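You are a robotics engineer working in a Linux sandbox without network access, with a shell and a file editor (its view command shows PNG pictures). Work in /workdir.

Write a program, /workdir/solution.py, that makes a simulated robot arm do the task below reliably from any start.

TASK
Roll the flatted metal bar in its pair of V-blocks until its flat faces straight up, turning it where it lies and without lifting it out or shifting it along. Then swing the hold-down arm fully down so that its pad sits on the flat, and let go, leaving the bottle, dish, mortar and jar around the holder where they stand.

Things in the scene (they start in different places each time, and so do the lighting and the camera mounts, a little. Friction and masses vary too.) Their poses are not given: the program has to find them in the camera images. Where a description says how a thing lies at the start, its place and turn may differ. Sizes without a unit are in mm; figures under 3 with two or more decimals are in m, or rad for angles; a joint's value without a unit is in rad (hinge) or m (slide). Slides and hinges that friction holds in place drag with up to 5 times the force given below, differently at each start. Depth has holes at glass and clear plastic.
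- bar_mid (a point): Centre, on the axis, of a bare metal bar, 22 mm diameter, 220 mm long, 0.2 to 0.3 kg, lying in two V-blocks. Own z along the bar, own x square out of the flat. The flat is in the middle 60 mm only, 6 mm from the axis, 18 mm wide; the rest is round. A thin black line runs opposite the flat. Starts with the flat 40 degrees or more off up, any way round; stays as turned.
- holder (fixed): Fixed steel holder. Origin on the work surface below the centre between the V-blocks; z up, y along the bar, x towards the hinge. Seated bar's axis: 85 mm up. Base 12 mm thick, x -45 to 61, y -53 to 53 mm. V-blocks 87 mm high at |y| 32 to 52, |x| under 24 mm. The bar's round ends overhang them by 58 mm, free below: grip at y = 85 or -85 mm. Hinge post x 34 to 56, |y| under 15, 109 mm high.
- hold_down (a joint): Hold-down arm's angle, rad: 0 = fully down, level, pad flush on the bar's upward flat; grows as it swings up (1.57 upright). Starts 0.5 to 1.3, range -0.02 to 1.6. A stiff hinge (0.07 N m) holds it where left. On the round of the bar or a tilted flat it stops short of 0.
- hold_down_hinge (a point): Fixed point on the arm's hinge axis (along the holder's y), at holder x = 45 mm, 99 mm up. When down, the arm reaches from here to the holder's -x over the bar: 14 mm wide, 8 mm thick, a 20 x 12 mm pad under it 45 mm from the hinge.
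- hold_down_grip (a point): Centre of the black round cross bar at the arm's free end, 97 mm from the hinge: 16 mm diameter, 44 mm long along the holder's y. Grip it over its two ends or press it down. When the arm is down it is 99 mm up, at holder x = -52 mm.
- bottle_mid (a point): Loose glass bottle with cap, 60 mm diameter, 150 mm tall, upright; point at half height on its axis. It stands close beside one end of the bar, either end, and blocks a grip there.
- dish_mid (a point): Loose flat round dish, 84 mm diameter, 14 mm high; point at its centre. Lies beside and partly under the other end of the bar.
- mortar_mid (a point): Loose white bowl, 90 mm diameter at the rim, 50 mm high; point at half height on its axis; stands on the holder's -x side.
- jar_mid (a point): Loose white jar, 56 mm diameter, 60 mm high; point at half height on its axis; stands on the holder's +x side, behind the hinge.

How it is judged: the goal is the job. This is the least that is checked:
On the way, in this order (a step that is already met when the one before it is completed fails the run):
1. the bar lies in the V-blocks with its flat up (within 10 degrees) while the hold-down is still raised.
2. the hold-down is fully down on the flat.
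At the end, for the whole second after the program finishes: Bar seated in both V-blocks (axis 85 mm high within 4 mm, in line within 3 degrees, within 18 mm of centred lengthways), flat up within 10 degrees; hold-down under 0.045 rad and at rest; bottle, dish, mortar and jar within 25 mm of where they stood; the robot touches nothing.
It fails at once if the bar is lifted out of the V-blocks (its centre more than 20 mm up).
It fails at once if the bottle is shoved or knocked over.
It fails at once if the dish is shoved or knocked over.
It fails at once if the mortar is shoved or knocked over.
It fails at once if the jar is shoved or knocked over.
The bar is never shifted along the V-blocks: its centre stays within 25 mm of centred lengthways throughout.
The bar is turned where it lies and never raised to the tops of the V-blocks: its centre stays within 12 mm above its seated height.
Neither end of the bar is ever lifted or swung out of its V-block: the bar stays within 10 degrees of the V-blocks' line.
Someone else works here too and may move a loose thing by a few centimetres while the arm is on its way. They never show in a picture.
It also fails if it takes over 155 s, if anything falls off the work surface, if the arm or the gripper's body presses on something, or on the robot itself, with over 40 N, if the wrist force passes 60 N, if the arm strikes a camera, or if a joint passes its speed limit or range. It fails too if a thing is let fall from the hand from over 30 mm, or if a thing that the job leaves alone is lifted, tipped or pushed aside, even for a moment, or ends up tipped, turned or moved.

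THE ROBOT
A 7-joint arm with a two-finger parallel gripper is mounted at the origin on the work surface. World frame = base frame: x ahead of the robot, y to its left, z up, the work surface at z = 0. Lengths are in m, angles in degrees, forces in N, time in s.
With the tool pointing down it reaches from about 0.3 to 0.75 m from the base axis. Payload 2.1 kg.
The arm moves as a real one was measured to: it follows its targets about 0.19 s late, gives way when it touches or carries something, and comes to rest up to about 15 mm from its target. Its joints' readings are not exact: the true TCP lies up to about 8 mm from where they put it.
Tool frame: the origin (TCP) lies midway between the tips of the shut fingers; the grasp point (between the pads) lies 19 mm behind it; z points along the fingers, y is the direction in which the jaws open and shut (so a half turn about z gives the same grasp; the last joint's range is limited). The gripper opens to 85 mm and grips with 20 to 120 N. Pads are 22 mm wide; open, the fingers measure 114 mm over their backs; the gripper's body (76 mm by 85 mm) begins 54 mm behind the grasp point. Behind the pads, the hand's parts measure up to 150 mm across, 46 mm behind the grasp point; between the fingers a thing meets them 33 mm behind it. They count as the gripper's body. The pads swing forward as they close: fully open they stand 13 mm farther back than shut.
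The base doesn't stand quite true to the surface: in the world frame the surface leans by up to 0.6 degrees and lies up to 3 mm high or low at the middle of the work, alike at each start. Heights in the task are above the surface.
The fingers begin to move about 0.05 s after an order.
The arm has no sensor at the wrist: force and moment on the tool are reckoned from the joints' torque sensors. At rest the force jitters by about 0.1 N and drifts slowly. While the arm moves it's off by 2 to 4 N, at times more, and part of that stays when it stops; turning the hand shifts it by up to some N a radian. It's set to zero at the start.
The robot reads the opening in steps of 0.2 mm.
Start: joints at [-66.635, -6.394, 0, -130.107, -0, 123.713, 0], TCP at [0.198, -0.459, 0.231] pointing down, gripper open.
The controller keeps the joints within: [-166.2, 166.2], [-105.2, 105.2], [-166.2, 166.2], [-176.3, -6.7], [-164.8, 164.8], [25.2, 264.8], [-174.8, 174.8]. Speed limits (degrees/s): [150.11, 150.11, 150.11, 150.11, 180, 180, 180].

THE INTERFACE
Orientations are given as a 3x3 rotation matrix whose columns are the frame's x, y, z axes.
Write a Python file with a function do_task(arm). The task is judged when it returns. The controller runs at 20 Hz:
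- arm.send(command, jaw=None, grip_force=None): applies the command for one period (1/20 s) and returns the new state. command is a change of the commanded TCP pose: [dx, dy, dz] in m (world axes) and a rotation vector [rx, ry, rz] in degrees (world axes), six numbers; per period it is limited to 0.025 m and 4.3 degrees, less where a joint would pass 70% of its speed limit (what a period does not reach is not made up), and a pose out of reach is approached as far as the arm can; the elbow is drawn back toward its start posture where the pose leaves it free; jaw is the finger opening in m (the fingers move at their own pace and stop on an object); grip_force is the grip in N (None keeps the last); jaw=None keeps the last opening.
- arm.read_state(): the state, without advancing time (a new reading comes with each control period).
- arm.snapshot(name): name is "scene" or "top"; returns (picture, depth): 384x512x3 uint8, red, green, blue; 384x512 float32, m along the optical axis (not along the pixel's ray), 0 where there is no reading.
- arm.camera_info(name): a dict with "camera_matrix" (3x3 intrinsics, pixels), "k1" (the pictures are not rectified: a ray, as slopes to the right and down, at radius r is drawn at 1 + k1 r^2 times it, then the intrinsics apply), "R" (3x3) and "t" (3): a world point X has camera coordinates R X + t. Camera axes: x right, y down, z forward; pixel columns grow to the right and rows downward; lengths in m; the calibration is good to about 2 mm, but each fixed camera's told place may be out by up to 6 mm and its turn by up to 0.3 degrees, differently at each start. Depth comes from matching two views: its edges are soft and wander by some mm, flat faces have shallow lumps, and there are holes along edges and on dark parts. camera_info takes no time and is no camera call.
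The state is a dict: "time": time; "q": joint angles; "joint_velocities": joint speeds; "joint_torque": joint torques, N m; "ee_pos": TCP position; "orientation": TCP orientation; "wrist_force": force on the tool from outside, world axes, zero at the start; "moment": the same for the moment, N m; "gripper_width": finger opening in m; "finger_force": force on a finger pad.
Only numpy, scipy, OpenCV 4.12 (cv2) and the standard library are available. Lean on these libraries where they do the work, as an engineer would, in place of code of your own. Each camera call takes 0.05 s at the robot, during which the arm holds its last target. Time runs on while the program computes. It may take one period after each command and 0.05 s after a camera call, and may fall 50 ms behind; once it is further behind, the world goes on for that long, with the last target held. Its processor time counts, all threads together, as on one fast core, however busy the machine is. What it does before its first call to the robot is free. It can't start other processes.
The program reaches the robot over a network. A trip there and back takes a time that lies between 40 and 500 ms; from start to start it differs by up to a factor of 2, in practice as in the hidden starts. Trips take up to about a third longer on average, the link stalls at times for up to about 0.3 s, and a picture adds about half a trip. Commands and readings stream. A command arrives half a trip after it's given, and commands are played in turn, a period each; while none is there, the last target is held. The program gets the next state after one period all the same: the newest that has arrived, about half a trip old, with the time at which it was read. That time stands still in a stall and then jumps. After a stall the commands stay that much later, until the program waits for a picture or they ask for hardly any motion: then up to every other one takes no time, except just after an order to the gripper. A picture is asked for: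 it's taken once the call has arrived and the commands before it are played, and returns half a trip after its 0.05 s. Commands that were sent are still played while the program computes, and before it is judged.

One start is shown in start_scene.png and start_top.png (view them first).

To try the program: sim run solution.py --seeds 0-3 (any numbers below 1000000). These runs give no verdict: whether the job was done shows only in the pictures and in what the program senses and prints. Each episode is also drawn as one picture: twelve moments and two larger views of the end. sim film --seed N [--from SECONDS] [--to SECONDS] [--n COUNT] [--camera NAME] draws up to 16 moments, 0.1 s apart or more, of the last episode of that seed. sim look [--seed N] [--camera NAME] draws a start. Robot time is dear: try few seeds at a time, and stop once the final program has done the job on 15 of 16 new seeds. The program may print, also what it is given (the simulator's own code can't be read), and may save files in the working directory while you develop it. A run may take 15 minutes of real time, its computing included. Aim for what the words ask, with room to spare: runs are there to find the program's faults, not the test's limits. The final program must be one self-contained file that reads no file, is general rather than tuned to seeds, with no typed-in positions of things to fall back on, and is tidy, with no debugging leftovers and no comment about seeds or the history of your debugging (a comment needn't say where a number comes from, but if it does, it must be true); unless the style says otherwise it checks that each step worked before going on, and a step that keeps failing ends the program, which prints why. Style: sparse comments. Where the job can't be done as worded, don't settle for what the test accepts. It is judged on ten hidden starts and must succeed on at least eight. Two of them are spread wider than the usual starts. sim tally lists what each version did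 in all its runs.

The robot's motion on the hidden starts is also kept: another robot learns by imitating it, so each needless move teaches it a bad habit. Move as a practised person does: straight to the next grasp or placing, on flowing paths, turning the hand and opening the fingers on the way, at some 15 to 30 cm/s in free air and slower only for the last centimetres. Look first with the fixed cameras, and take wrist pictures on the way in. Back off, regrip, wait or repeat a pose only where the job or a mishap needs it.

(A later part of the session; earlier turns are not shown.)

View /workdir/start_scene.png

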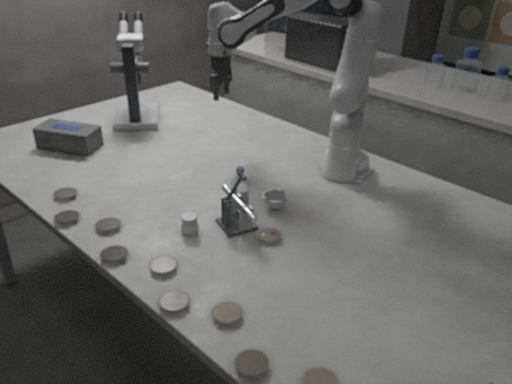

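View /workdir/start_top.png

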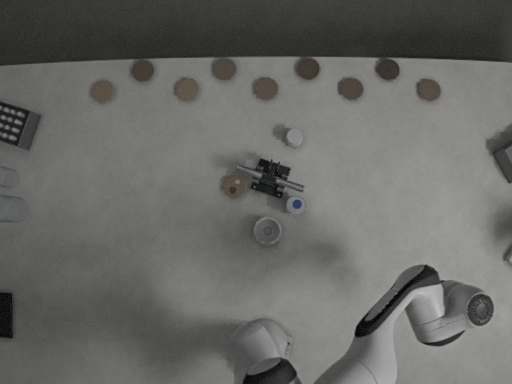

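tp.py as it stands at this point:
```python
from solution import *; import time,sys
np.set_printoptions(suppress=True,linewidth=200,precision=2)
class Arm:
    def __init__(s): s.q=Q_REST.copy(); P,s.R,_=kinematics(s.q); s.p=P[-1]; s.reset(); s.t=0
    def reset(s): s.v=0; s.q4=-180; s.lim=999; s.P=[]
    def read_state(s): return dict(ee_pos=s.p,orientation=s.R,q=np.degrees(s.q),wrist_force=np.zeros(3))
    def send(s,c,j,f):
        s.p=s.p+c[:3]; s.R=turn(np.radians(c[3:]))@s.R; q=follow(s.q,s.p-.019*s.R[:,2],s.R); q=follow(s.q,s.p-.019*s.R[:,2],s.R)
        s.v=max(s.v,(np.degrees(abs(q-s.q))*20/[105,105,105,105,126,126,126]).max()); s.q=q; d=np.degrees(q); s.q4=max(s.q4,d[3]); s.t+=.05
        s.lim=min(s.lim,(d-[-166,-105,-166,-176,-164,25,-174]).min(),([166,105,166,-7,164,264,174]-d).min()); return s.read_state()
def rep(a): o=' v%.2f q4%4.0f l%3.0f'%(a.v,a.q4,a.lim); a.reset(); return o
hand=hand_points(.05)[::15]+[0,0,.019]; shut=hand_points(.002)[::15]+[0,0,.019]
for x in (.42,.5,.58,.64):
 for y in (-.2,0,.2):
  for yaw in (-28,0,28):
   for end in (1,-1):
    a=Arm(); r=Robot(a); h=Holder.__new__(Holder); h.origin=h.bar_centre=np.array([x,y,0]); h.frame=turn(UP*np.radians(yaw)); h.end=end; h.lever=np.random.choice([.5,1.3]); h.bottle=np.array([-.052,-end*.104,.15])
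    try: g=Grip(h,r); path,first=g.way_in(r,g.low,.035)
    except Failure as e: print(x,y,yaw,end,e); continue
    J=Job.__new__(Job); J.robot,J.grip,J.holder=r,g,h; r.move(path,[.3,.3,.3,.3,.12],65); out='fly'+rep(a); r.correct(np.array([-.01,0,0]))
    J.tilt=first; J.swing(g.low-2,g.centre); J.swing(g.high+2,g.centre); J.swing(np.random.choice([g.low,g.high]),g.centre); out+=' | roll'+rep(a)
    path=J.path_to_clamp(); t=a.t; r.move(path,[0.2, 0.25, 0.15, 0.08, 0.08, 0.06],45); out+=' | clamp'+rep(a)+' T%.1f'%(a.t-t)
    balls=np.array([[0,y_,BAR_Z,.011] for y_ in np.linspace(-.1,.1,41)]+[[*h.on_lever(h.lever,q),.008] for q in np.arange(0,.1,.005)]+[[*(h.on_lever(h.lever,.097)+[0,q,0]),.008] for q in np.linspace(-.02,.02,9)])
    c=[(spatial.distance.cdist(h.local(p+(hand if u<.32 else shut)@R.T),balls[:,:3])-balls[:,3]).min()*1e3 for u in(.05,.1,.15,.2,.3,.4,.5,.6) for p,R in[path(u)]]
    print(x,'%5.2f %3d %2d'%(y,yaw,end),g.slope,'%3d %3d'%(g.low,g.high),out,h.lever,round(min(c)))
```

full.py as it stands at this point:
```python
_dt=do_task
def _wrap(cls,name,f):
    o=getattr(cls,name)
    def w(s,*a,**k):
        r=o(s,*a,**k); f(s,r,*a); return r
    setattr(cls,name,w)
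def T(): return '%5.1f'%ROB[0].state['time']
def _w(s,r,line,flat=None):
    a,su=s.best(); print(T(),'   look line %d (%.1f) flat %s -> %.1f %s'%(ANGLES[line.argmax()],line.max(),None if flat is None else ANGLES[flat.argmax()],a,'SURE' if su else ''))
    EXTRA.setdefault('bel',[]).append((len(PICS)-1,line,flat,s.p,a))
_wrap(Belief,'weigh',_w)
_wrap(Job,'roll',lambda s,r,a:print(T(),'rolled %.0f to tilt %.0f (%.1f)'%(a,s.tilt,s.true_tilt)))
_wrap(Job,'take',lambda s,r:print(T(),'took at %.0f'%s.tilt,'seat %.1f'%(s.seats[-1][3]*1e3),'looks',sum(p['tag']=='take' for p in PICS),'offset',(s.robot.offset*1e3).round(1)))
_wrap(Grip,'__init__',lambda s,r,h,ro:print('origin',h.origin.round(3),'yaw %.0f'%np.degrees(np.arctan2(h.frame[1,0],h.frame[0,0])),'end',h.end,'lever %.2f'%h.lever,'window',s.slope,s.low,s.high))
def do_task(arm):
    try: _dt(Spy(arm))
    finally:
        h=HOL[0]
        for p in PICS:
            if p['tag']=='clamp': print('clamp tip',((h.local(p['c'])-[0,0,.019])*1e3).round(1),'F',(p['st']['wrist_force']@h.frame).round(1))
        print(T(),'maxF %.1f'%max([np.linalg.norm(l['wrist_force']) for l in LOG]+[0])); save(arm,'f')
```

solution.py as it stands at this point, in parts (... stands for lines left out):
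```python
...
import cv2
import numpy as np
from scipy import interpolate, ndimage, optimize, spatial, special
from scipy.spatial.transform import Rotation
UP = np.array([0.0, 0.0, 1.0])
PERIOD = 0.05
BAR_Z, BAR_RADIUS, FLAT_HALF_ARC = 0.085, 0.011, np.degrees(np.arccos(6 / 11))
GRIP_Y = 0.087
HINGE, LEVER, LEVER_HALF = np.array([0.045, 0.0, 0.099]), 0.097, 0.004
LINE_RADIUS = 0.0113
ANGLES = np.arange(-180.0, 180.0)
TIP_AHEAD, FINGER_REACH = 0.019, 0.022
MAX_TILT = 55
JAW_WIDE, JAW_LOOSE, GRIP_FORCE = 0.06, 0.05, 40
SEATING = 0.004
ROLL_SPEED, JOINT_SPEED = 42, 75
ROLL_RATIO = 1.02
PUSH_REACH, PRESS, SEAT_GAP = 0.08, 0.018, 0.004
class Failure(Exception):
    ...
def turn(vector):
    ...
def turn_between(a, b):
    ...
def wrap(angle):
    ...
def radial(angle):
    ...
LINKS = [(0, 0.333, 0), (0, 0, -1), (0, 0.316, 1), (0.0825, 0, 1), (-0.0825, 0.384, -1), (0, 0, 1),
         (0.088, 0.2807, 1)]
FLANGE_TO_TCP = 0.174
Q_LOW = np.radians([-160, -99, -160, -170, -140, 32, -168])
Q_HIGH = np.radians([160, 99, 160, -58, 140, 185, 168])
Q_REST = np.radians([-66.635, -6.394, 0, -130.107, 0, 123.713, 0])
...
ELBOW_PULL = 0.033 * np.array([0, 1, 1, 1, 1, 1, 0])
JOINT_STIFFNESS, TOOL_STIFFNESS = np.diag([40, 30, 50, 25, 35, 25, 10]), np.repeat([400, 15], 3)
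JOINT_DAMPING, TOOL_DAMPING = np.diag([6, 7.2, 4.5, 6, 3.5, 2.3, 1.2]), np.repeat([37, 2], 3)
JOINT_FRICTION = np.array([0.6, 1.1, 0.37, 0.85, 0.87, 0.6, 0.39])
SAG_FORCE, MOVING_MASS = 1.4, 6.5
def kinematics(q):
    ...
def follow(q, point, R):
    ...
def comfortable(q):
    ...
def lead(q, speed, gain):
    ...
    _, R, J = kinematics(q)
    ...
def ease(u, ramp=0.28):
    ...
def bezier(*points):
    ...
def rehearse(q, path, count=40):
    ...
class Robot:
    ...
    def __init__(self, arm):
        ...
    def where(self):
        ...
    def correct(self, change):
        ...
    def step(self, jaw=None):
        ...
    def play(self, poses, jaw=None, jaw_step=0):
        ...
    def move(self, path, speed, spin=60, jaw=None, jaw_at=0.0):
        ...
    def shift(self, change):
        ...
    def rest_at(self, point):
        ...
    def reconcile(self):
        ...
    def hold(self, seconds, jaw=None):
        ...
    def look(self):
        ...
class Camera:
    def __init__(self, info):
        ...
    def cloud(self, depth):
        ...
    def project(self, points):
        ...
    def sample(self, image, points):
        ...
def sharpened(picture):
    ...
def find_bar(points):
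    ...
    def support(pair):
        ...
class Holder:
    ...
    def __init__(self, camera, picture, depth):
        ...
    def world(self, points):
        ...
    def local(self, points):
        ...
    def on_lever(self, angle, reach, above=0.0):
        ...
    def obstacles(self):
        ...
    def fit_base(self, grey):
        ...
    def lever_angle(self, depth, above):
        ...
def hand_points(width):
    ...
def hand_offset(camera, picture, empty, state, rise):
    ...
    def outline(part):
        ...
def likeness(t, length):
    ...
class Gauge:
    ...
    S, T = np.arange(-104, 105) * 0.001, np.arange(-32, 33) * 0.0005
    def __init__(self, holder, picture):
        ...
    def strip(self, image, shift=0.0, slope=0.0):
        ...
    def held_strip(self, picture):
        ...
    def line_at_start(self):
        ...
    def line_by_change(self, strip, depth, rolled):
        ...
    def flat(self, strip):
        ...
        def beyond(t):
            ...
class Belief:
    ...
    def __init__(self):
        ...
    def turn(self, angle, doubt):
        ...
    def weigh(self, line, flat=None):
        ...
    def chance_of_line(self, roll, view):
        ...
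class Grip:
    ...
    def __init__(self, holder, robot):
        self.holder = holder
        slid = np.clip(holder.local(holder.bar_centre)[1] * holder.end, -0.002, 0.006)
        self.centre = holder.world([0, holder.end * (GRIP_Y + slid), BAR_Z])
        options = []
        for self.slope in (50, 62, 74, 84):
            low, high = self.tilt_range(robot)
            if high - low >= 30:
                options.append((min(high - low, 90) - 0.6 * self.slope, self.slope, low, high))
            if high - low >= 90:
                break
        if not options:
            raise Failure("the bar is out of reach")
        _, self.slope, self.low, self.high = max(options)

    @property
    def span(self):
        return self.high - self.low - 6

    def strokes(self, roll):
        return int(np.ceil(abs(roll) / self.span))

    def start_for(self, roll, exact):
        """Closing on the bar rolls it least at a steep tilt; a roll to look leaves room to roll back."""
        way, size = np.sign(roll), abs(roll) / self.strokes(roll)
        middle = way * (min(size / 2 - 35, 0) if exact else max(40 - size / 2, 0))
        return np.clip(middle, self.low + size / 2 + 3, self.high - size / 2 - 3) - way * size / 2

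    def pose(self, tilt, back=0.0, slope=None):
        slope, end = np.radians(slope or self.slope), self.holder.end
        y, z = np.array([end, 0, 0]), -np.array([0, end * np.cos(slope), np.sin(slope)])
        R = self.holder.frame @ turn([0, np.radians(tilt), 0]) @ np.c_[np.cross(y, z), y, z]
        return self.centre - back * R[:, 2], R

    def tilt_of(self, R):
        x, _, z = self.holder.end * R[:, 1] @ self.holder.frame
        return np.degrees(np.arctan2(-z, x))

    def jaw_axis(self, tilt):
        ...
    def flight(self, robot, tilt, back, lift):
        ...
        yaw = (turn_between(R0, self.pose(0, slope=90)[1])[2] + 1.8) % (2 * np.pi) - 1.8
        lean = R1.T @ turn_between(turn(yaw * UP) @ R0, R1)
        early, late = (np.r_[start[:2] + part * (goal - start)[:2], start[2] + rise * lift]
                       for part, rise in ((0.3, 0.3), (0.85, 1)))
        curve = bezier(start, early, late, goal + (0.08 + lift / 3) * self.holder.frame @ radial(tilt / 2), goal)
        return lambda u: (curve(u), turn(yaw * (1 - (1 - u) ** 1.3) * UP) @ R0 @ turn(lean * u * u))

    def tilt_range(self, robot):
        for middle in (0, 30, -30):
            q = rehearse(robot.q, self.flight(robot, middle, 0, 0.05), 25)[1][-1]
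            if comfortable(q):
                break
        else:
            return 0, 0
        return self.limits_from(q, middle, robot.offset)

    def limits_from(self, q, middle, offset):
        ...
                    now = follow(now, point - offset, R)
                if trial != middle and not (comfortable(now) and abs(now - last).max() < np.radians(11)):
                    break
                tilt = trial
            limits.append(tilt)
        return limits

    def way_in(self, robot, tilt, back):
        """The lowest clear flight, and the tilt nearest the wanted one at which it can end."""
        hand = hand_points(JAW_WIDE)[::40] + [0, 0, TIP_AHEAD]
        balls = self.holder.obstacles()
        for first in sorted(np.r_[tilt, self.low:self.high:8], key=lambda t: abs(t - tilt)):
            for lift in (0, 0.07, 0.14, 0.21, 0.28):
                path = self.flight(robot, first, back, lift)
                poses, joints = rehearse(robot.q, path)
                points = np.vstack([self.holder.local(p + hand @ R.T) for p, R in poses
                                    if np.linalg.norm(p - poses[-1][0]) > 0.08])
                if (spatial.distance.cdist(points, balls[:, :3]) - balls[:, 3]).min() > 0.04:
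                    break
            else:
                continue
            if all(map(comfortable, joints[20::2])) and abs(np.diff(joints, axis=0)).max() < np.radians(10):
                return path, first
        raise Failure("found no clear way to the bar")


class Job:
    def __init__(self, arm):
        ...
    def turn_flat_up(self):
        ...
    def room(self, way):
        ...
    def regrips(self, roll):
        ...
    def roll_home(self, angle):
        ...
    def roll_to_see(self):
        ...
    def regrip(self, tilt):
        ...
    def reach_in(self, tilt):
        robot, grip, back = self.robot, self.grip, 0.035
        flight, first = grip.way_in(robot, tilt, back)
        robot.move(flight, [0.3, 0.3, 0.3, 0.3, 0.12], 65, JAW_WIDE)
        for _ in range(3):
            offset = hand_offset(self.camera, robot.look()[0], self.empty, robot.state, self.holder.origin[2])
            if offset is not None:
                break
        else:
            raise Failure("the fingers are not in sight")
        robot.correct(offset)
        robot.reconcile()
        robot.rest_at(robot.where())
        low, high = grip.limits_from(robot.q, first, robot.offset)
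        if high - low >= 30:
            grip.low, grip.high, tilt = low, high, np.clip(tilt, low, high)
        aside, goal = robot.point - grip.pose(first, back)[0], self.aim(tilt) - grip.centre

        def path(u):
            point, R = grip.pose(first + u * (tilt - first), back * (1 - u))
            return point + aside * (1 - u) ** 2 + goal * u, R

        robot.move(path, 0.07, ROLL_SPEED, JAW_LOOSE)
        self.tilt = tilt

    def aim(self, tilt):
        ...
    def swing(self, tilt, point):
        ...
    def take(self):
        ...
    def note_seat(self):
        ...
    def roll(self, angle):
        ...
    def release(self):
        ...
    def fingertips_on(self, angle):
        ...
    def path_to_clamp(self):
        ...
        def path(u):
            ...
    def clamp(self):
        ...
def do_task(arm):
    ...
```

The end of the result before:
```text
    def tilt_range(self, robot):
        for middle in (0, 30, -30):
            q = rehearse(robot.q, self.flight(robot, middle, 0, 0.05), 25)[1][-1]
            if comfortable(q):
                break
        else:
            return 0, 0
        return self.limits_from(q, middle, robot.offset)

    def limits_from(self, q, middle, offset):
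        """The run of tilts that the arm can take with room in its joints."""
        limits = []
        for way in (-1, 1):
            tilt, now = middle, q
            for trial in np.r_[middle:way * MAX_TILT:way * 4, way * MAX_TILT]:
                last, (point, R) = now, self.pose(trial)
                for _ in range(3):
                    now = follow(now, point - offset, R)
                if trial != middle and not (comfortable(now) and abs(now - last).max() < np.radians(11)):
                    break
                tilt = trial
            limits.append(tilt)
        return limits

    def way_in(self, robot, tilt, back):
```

```bash
cd /workdir && python - <<'E'
s=open('solution.py').read()
def rep(a,b):
    global s
    assert s.count(a)==1,(s.count(a),a); s=s.replace(a,b)
i=s.index("        options = []"); j=s.index("    @property")
s=s[:i]+'''        options = []
        for self.slope in (50, 62, 74, 84):
            self.low = self.high = 0
            for middle in (0, 25, -25):
                q = rehearse(robot.q, self.flight(robot, middle, 0, 0.05), 25)[1][-1]
                if comfortable(q):
                    self.anchor = middle, q
                    self.find_limits(robot.offset)
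                    break
            if self.span > 0:
                options.append((min(self.span, 84) - 0.6 * self.slope, self.slope, self.low, self.high, self.anchor))
            if self.span >= 84:
                break
        if not options:
            raise Failure("the bar is out of reach")
        _, self.slope, self.low, self.high, self.anchor = max(options)

    def find_limits(self, offset):
        """The run of tilts that the arm can take with room in its joints."""
        limits = []
        for way in (-1, 1):
            tilt, q = self.anchor
            for trial in np.r_[tilt + 4 * way:way * MAX_TILT:4 * way, way * MAX_TILT]:
                last, (point, R) = q, self.pose(trial)
                for _ in range(3):
                    q = follow(q, point - offset, R)
                if not comfortable(q) or abs(q - last).max() > np.radians(12):
                    break
                tilt = trial
            limits.append(tilt)
        if limits[1] - limits[0] >= 30:
            self.low, self.high = limits

'''+s[j:]
i=s.index("    def tilt_range"); j=s.index("    def way_in"); s=s[:i]+s[j:]
rep("""        low, high = grip.limits_from(robot.q, first, robot.offset)
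        if high - low >= 30:
            grip.low, grip.high, tilt = low, high, np.clip(tilt, low, high)
""","""        grip.find_limits(robot.offset)
        tilt = np.clip(tilt, grip.low, grip.high)
""")
open('solution.py','w').write(s)
E
sed -i 's/r.correct(np.array(\[-.01,0,0\]))/r.correct(np.array([-.01,0,0])); g.find_limits(r.offset)/; s/0.06\],45)/0.05],50)/' tp.py; python tp.py
```

```text
0.42 -0.20 -28  1 50 -55  55 fly v0.72 q4-130 l 26 | roll v0.53 q4 -70 l 31 | clamp v0.87 q4-119 l 26 T5.9 1.3 6
0.42 -0.20 -28 -1 50 -55  55 fly v0.71 q4-130 l 23 | roll v0.55 q4 -78 l 27 | clamp v0.45 q4 -83 l 29 T5.2 1.3 10
0.42 -0.20   0  1 50 -55  55 fly v0.70 q4-130 l 16 | roll v0.73 q4-103 l 14 | clamp v0.44 q4-108 l 29 T5.2 1.3 10
0.42 -0.20   0 -1 50 -55  48 fly v0.69 q4-120 l 42 | roll v0.52 q4 -50 l 31 | clamp v0.75 q4-121 l 29 T5.5 1.3 7
0.42 -0.20  28  1 50 -20  55 fly v0.65 q4-130 l 16 | roll v0.72 q4-131 l 12 | clamp v0.77 q4-126 l  9 T6.3 1.3 12
0.42 -0.20  28 -1 50 -55  32 fly v0.61 q4 -89 l 44 | roll v0.40 q4 -53 l 39 | clamp v0.69 q4 -98 l 31 T5.2 1.3 7
0.42  0.00 -28  1 50 -55  55 fly v0.65 q4-125 l 33 | roll v0.43 q4 -62 l 32 | clamp v0.61 q4-128 l 21 T5.4 1.3 6
0.42  0.00 -28 -1 50 -32  55 fly v0.73 q4-130 l 16 | roll v0.63 q4-115 l 12 | clamp v0.66 q4-142 l  8 T4.4 0.5 11
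0.42  0.00   0  1 50 -55  55 fly v0.57 q4-130 l 30 | roll v0.68 q4 -88 l 26 | clamp v0.87 q4-129 l 17 T5.8 1.3 6
0.42  0.00   0 -1 50 -55  55 fly v0.69 q4-130 l 16 | roll v0.53 q4 -88 l 24 | clamp v0.43 q4 -93 l 21 T5.2 1.3 10
0.42  0.00  28  1 50 -32  55 fly v0.43 q4-130 l 26 | roll v0.62 q4-115 l 12 | clamp v0.87 q4-131 l  9 T5.7 1.3 11
0.42  0.00  28 -1 50 -55  55 fly v0.65 q4-125 l 32 | roll v0.51 q4 -62 l 32 | clamp v0.47 q4 -68 l 21 T5.2 1.3 10
0.42  0.20 -28  1 50 -55  32 fly v0.68 q4 -91 l 28 | roll v0.40 q4 -53 l 39 | clamp v0.69 q4 -98 l 31 T5.2 1.3 6
0.42  0.20 -28 -1 50 -20  55 fly v0.62 q4-130 l 20 | roll v0.66 q4-132 l 12 | clamp v0.76 q4-125 l  9 T6.2 1.3 12
0.42  0.20   0  1 50 -55  48 fly v0.61 q4-119 l 25 | roll v0.51 q4 -50 l 31 | clamp v0.75 q4-121 l 29 T5.5 1.3 6
0.42  0.20   0 -1 50 -55  55 fly v0.69 q4-130 l 20 | roll v0.73 q4-104 l 15 | clamp v0.72 q4-133 l 12 T5.2 0.5 10
0.42  0.20  28  1 50 -55  55 fly v0.50 q4-129 l 25 | roll v0.54 q4 -78 l 30 | clamp v0.45 q4 -83 l 29 T5.2 1.3 10
0.42  0.20  28 -1 50 -55  55 fly v0.68 q4-130 l 20 | roll v0.53 q4 -70 l 32 | clamp v0.87 q4-133 l 25 T4.5 0.5 10
0.5 -0.20 -28  1 50 -55  40 fly v0.62 q4-129 l 41 | roll v0.56 q4 -52 l 41 | clamp v0.87 q4-102 l 39 T5.8 1.3 6
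0.5 -0.20 -28 -1 50 -55  55 fly v0.73 q4-130 l 31 | roll v0.61 q4 -54 l 34 | clamp v0.87 q4-118 l 32 T4.8 0.5 10
0.5 -0.20   0  1 50 -55  55 fly v0.68 q4-130 l 23 | roll v0.62 q4 -81 l 24 | clamp v0.84 q4-118 l 26 T5.3 0.5 8
0.5 -0.20   0 -1 50 -55  28 fly v0.65 q4-112 l 45 | roll v0.61 q4 -47 l 39 | clamp v0.64 q4-115 l 43 T4.1 0.5 10
0.5 -0.20  28  1 50 -24  55 fly v0.65 q4-130 l 22 | roll v0.61 q4-116 l 22 | clamp v0.78 q4-112 l 30 T5.2 1.3 10
0.5 -0.20  28 -1 74 -55  32 fly v0.65 q4-110 l 45 | roll v0.50 q4 -56 l 46 | clamp v0.61 q4-108 l 45 T5.1 1.3 8
0.5  0.00 -28  1 50 -55  32 fly v0.57 q4-112 l 31 | roll v0.52 q4 -53 l 41 | clamp v0.60 q4-115 l 36 T4.0 0.5 8
0.5  0.00 -28 -1 50 -55  55 fly v0.73 q4-130 l 15 | roll v0.63 q4 -99 l 17 | clamp v0.75 q4-126 l 17 T5.4 0.5 10
0.5  0.00   0  1 50 -55  55 fly v0.69 q4-130 l 27 | roll v0.53 q4 -59 l 33 | clamp v0.53 q4 -67 l 35 T5.2 1.3 10
0.5  0.00   0 -1 50 -55  55 fly v0.66 q4-130 l 27 | roll v0.55 q4 -59 l 34 | clamp v0.51 q4 -67 l 35 T5.2 1.3 10
0.5  0.00  28  1 50 -55  55 fly v0.67 q4-130 l 21 | roll v0.73 q4 -99 l 18 | clamp v0.40 q4-104 l 36 T5.2 1.3 10
0.5  0.00  28 -1 50 -55  32 fly v0.59 q4-113 l 38 | roll v0.62 q4 -53 l 41 | clamp v0.50 q4 -63 l 36 T4.8 1.3 12
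0.5  0.20 -28  1 74 -55  32 fly v0.54 q4-110 l 30 | roll v0.56 q4 -56 l 46 | clamp v0.48 q4 -64 l 45 T4.5 1.3 12
0.5  0.20 -28 -1 50 -24  55 fly v0.73 q4-130 l 18 | roll v0.62 q4-116 l 21 | clamp v0.86 q4-108 l 21 T6.5 1.3 12
0.5  0.20   0  1 50 -55  24 fly v0.56 q4-113 l 25 | roll v0.56 q4 -56 l 45 | clamp v0.50 q4 -65 l 43 T4.7 1.3 12
0.5  0.20   0 -1 50 -55  55 fly v0.66 q4-130 l 17 | roll v0.62 q4 -81 l 22 | clamp v0.46 q4 -86 l 43 T5.2 1.3 10
0.5  0.20  28  1 50 -55  55 fly v0.61 q4-130 l 16 | roll v0.61 q4 -54 l 35 | clamp v0.87 q4-102 l 33 T6.1 1.3 6
0.5  0.20  28 -1 50 -55  40 fly v0.67 q4-129 l 27 | roll v0.56 q4 -52 l 41 | clamp v0.87 q4-118 l 38 T4.4 0.5 10
0.58 -0.20 -28  1 50 -55  16 fly v0.60 q4-114 l 42 | roll v0.63 q4 -52 l 42 | clamp v0.87 q4 -80 l 54 T5.6 1.3 6
0.58 -0.20 -28 -1 50 -55  36 fly v0.70 q4-128 l 40 | roll v0.64 q4 -55 l 42 | clamp v0.59 q4 -65 l 47 T4.9 1.3 12
0.58 -0.20   0  1 50 -55  52 fly v0.62 q4-130 l 35 | roll v0.63 q4 -49 l 35 | clamp v0.87 q4-100 l 39 T5.3 0.5 8
0.58 -0.20   0 -1 62 -55  12 fly v0.68 q4-114 l 46 | roll v0.68 q4 -54 l 46 | clamp v0.51 q4 -66 l 52 T4.5 1.3 13
0.58 -0.20  28  1 50 -28  55 fly v0.61 q4-130 l 32 | roll v0.63 q4 -99 l 23 | clamp v0.75 q4-101 l 29 T5.3 0.5 12
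0.58 -0.20  28 -1 84 -55  20 fly v0.65 q4-109 l 46 | roll v0.62 q4 -53 l 45 | clamp v0.61 q4 -63 l 52 T3.1 0.5 12
0.58  0.00 -28  1 74 -55  24 fly v0.58 q4-122 l 36 | roll v0.67 q4 -51 l 44 | clamp v0.68 q4 -64 l 52 T3.1 0.5 12
0.58  0.00 -28 -1 50 -55  55 fly v0.68 q4-130 l 23 | roll v0.63 q4 -80 l 25 | clamp v0.87 q4 -92 l 25 T7.0 1.3 7
0.58  0.00   0  1 50 -55  36 fly v0.59 q4-129 l 32 | roll v0.60 q4 -50 l 40 | clamp v0.60 q4 -61 l 46 T3.6 0.5 11
0.58  0.00   0 -1 50 -55  36 fly v0.65 q4-128 l 38 | roll v0.61 q4 -50 l 40 | clamp v0.87 q4-108 l 42 T4.6 0.5 10
0.58  0.00  28  1 50 -55  55 fly v0.61 q4-130 l 27 | roll v0.63 q4 -79 l 24 | clamp v0.49 q4 -85 l 52 T5.2 1.3 10
0.58  0.00  28 -1 74 -55  24 fly v0.65 q4-122 l 39 | roll v0.68 q4 -51 l 44 | clamp v0.74 q4-108 l 51 T4.0 0.5 10
0.58  0.20 -28  1 84 -55  20 fly v0.49 q4-106 l 32 | roll v0.57 q4 -53 l 45 | clamp v0.61 q4-100 l 61 T3.7 0.5 10
0.58  0.20 -28 -1 50 -12  55 fly v0.73 q4-130 l 27 | roll v0.63 q4 -99 l 34 | clamp v0.88 q4 -88 l 34 T5.6 1.3 13
0.58  0.20   0  1 62 -55  12 fly v0.57 q4-115 l 28 | roll v0.67 q4 -54 l 46 | clamp v0.87 q4-100 l 55 T4.1 0.5 8
0.58  0.20   0 -1 50 -55  52 fly v0.65 q4-130 l 28 | roll v0.62 q4 -50 l 36 | clamp v0.87 q4-100 l 39 T5.3 0.5 10
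0.58  0.20  28  1 50 -55  36 fly v0.58 q4-130 l 21 | roll v0.63 q4 -55 l 42 | clamp v0.88 q4 -79 l 45 T6.1 1.3 6
0.58  0.20  28 -1 50 -55  16 fly v0.66 q4-115 l 33 | roll v0.63 q4 -52 l 42 | clamp v0.51 q4 -63 l 49 T3.3 0.5 13
0.64 -0.20 -28  1 62 -55   4 fly v0.63 q4-111 l 43 | roll v0.71 q4 -52 l 44 | clamp v0.87 q4 -59 l 52 T4.5 1.3 13
0.64 -0.20 -28 -1 50 -55  24 fly v0.68 q4-122 l 46 | roll v0.65 q4 -53 l 41 | clamp v0.91 q4 -53 l 46 T6.2 1.3 7
0.64 -0.20   0  1 50 -55  32 fly v0.61 q4-125 l 42 | roll v0.63 q4 -53 l 41 | clamp v0.66 q4 -63 l 46 T3.5 0.5 12
0.64 -0.20   0 -1 62 -55   0 fly v0.64 q4-106 l 46 | roll v0.73 q4 -49 l 42 | clamp v0.88 q4 -82 l 59 T4.0 0.5 10
0.64 -0.20  28  1 50 -32  55 fly v0.61 q4-129 l 40 | roll v0.60 q4 -83 l 23 | clamp v0.45 q4 -87 l 35 T3.9 0.5 10
0.64 -0.20  28 -1 84 -55   4 fly v0.70 q4 -99 l 46 | roll v0.66 q4 -47 l 40 | clamp v0.51 q4 -60 l 50 T3.1 0.5 14
0.64  0.00 -28  1 84 -55  16 fly v0.60 q4-116 l 40 | roll v0.74 q4 -49 l 42 | clamp v0.63 q4 -62 l 51 T4.5 1.3 13
0.64  0.00 -28 -1 50 -24  55 fly v0.67 q4-130 l 29 | roll v0.62 q4 -57 l 31 | clamp v0.87 q4 -94 l 45 T4.2 0.5 12
0.64  0.00   0  1 50 -55  20 fly v0.59 q4-119 l 35 | roll v0.65 q4 -50 l 40 | clamp v0.62 q4 -62 l 47 T3.4 0.5 12
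0.64  0.00   0 -1 50 -55  20 fly v0.64 q4-119 l 41 | roll v0.65 q4 -50 l 40 | clamp v0.58 q4 -62 l 47 T4.7 1.3 13
0.64  0.00  28  1 50 -55  55 fly v0.60 q4-130 l 28 | roll v0.63 q4 -58 l 24 | clamp v0.61 q4 -65 l 43 T3.9 0.5 10
0.64  0.00  28 -1 84 -55  16 fly v0.64 q4-117 l 41 | roll v0.71 q4 -49 l 42 | clamp v0.58 q4 -62 l 51 T4.5 1.3 13
0.64  0.20 -28  1 84 -55   4 fly v0.44 q4 -96 l 34 | roll v0.66 q4 -47 l 40 | clamp v0.61 q4 -83 l 56 T3.6 0.5 10
0.64  0.20 -28 -1 50 -12  55 fly v0.71 q4-130 l 32 | roll v0.62 q4 -82 l 44 | clamp v0.88 q4 -66 l 37 T5.5 1.3 13
0.64  0.20   0  1 62 -55   0 fly v0.50 q4-104 l 27 | roll v0.73 q4 -49 l 42 | clamp v0.89 q4 -54 l 47 T5.3 1.3 6
0.64  0.20   0 -1 50 -44  32 fly v0.66 q4-124 l 33 | roll v0.63 q4 -52 l 40 | clamp v0.90 q4 -54 l 47 T6.0 1.3 10
0.64  0.20  28  1 50 -55  24 fly v0.60 q4-123 l 25 | roll v0.64 q4 -53 l 41 | clamp v0.87 q4 -64 l 47 T4.7 1.3 12
0.64  0.20  28 -1 50 -55   0 fly v0.66 q4-102 l 36 | roll v0.70 q4 -47 l 39 | clamp v0.87 q4 -83 l 56 T4.1 0.5 10
```

```bash
cd /workdir && python - <<'E'
s=open('full.py').read()
s=s.replace("""    a,su=s.best(); print(T(),'   look line %d (%.1f) flat %s -> %.1f %s'%(ANGLES[line.argmax()],line.max(),None if flat is None else ANGLES[flat.argmax()],a,'SURE' if su else ''))""","""    a=s.angle; print(T(),'   look line %d (%.1f) flat %s -> %.1f +-%.1f %s'%(ANGLES[line.argmax()],line.max(),ANGLES[flat.argmax()],a,s.spread,'SURE' if s.sure else ''))""")
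s=s.replace("""_wrap(Job,'roll',lambda s,r,a:print(T(),'rolled %.0f to tilt %.0f (%.1f)'%(a,s.tilt,s.true_tilt)))""","""_wrap(Job,'roll',lambda s,r,a:print('      (rolled %.0f to tilt %.0f)'%(a,s.true_tilt),(s.holder.local(s.robot.where())*1e3).round(1)))
_wrap(Robot,'reconcile',lambda s,r:r and print('RECONCILE'))""")
open('full.py','w').write(s)
E
rm data/e3_532.z data/e1_583.pkl data/e2_583.pkl; mkdir -p old; mv data/f_*.z old/; cat solution.py hx.py full.py > exp.py; sim run exp.py --seeds 0-1;  sim run exp.py --seeds 12-15
```

```text
seed 0: ran (33.52 s, 0.35 s of it while the program computed)
  peaks (forces smoothed over 0.04 s; joint_speed as a share of its limit): {'wrist_N': 15.95, 'joint_speed': 0.43}
  printed:
    origin [ 0.481 -0.002  0.005] yaw -25 end 1.0 lever 1.05 window 50 -55 44
      0.0    look line -134 (0.0) flat 9.0 -> 48.2 +-8.1 
      8.9 took at -49 seat 2.2 looks 2 offset [4.7 1.7 4.7]
     12.7    look line 133 (6.8) flat -65.0 -> 132.7 +-3.2 SURE
          (rolled 88 to tilt 39) [ 4.7 86.3 86.3]
     15.7    look line 65 (1.4) flat -24.0 -> 65.4 +-2.9 SURE
          (rolled -65 to tilt -27) [ 2.6 89.  86.8]
     21.8 took at 35 seat 1.0 looks 5 offset [2.1 2.9 4.6]
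     24.8    look line 5 (0.4) flat -16.0 -> 0.4 +-3.4 SURE
          (rolled -64 to tilt -30) [ 1.2 89.1 84.5]
    clamp tip [-27.7   1.6 105.3] F [ -9.  -15.4  14.2]
     31.8 maxF 27.4
    f_481_498
seed 1: ran (36.32 s, 0.35 s of it while the program computed)
  peaks (forces smoothed over 0.04 s; joint_speed as a share of its limit): {'wrist_N': 12.63, 'joint_speed': 0.38}
  printed:
    origin [0.576 0.194 0.003] yaw 23 end -1.0 lever 1.28 window 50 -55 24
      0.0    look line -141 (0.0) flat 42.0 -> 46.3 +-7.2 
      8.8 took at -26 seat -0.9 looks 2 offset [-8.7  7.2  2.8]
     11.3    look line -123 (10.6) flat -122.0 -> -122.4 +-2.5 SURE
          (rolled 47 to tilt 21) [ -2.  -88.   81.5]
     16.4 took at -40 seat -0.3 looks 4 offset [-8.1  7.4  3.1]
     19.4    look line -62 (1.2) flat -73.0 -> -61.0 +-2.6 SURE
          (rolled 60 to tilt 21) [ -0.6 -87.5  84.4]
     24.4 took at -40 seat -0.1 looks 6 offset [-7.8  7.5  3.2]
     27.3    look line 3 (2.0) flat 14.0 -> 2.0 +-2.6 SURE
          (rolled 60 to tilt 20) [ -0.2 -87.5  84.6]
    clamp tip [-25.9  -1.4 105.3] F [-3.5  2.6 13.2]
     34.5 maxF 13.9
    f_576_694
seed 0 drawn, picture: /workdir/pics/film_33_0.png
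seed 1 drawn, picture: /workdir/pics/film_33_1.png
2 run
seed 12: ran (37.03 s, 0.31 s of it while the program computed)
  peaks (forces smoothed over 0.04 s; joint_speed as a share of its limit): {'wrist_N': 16.93, 'joint_speed': 0.42}
  printed:
    origin [ 0.44   0.145 -0.003] yaw -17 end 1.0 lever 0.69 window 50 -55 44
      0.0    look line -173 (3.5) flat -27.0 -> -173.5 +-2.3 
      9.4 took at 10 seat 1.7 looks 2 offset [ 0.2  2.6 -3.5]
     11.4    look line -135 (25.7) flat 91.0 -> -137.0 +-2.1 SURE
          (rolled 29 to tilt 40) [-0.5 85.7 81.8]
     17.0 took at -35 seat 1.6 looks 4 offset [-0.8  2.9 -2.1]
     20.2    look line -70 (3.5) flat -58.0 -> -68.7 +-2.2 SURE
          (rolled 67 to tilt 33) [ 0.9 83.1 85.2]
     25.6 took at -35 seat 1.0 looks 6 offset [-1.8  3.1 -3. ]
     28.8    look line 2 (1.8) flat 122.0 -> 1.4 +-2.3 SURE
          (rolled 67 to tilt 33) [ 0.4 83.4 84.6]
    clamp tip [-27.    0.4 105.1] F [-4.  -2.5 15.5]
     35.2 maxF 16.2
    f_440_645
seed 13: ran (36.81 s, 0.4 s of it while the program computed)
  peaks (forces smoothed over 0.04 s; joint_speed as a share of its limit): {'wrist_N': 15.33, 'joint_speed': 0.44}
  printed:
    origin [0.485 0.153 0.004] yaw -13 end 1.0 lever 0.59 window 50 -55 32
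      0.0    look line -133 (0.0) flat -91.0 -> -90.1 +-8.4 
      9.0 took at 29 seat 0.9 looks 2 offset [3.9 4.5 3.9]
     12.6    look line -179 (4.6) flat -56.0 -> -178.7 +-2.9 SURE
          (rolled -83 to tilt -55) [ 1.5 87.5 83. ]
     15.3    look line -118 (3.3) flat 80.0 -> -118.2 +-2.2 SURE
          (rolled 58 to tilt 5) [ 1.  86.  82.9]
     19.2 took at -35 seat 1.3 looks 4 offset [3.3 4.6 5.1]
     22.0    look line -58 (1.9) flat -57.0 -> -58.0 +-2.5 SURE
          (rolled 58 to tilt 23) [ 1.3 85.6 85.9]
     26.7 took at -35 seat 1.2 looks 6 offset [2.4 4.8 4.5]
     29.3    look line 1 (1.9) flat -26.0 -> 1.0 +-2.6 SURE
          (rolled 57 to tilt 22) [ 1.  85.8 85.5]
    clamp tip [-26.7  -0.3 104.9] F [ 1.6 -3.4 15.8]
     35.1 maxF 25.6
    f_485_653
seed 14: ran (32.89 s, 0.33 s of it while the program computed)
  peaks (forces smoothed over 0.04 s; joint_speed as a share of its limit): {'wrist_N': 17.45, 'joint_speed': 0.43}
  printed:
    origin [0.543 0.03  0.001] yaw 19 end -1.0 lever 0.52 window 50 -55 32
      0.0    look line -136 (0.0) flat 55.0 -> 55.2 +-8.2 
      8.1 took at -51 seat -0.7 looks 2 offset [-4.3  2.   1.1]
     11.9    look line 136 (8.3) flat 77.0 -> 136.1 +-3.0 SURE
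          (rolled 83 to tilt 33) [ -0.5 -86.   83.7]
     15.2    look line 64 (2.0) flat 77.0 -> 66.0 +-2.6 SURE
          (rolled -67 to tilt -35) [  0.4 -86.2  84.1]
     21.7 took at 29 seat -0.2 looks 5 offset [-4.3  2.   1.7]
     24.8    look line 0 (0.8) flat 12.0 -> -0.7 +-2.9 SURE
          (rolled -65 to tilt -36) [  0.3 -85.2  84.9]
    clamp tip [-27.9  -3.2 106.4] F [-5.5  1.1 15.7]
     31.1 maxF 17.7
    f_543_530
seed 15: ran (33.34 s, 0.28 s of it while the program computed)
  peaks (forces smoothed over 0.04 s; joint_speed as a share of its limit): {'wrist_N': 16.14, 'joint_speed': 0.43}
  printed:
    origin [ 0.466  0.025 -0.003] yaw -24 end -1.0 lever 1.17 window 50 -55 55
      0.0    look line -134 (0.0) flat -98.0 -> -99.9 +-8.4 
      7.9 took at 35 seat -0.4 looks 2 offset [-7.  -1.3 -3.4]
     11.4    look line -157 (15.7) flat -180.0 -> -157.5 +-2.4 SURE
          (rolled -74 to tilt -39) [ -2.2 -83.3  84. ]
     15.0    look line -78 (5.2) flat 65.0 -> -77.7 +-2.0 SURE
          (rolled 77 to tilt 39) [ -1.5 -83.9  83.7]
     20.8 took at -39 seat -0.3 looks 4 offset [-5.8 -1.8 -2.1]
     24.4    look line 2 (2.6) flat 5.0 -> 1.5 +-2.3 SURE
          (rolled 76 to tilt 38) [ -0.5 -83.9  84.4]
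    clamp tip [-24.4  -1.3 106.4] F [-3.5 -4.7 15.1]
     31.5 maxF 16.9
    f_466_525
seed 12 drawn, picture: /workdir/pics/film_37_12.png
seed 13 drawn, picture: /workdir/pics/film_37_13.png
seed 14 drawn, picture: /workdir/pics/film_37_14.png
seed 15 drawn, picture: /workdir/pics/film_37_15.png
4 run
```

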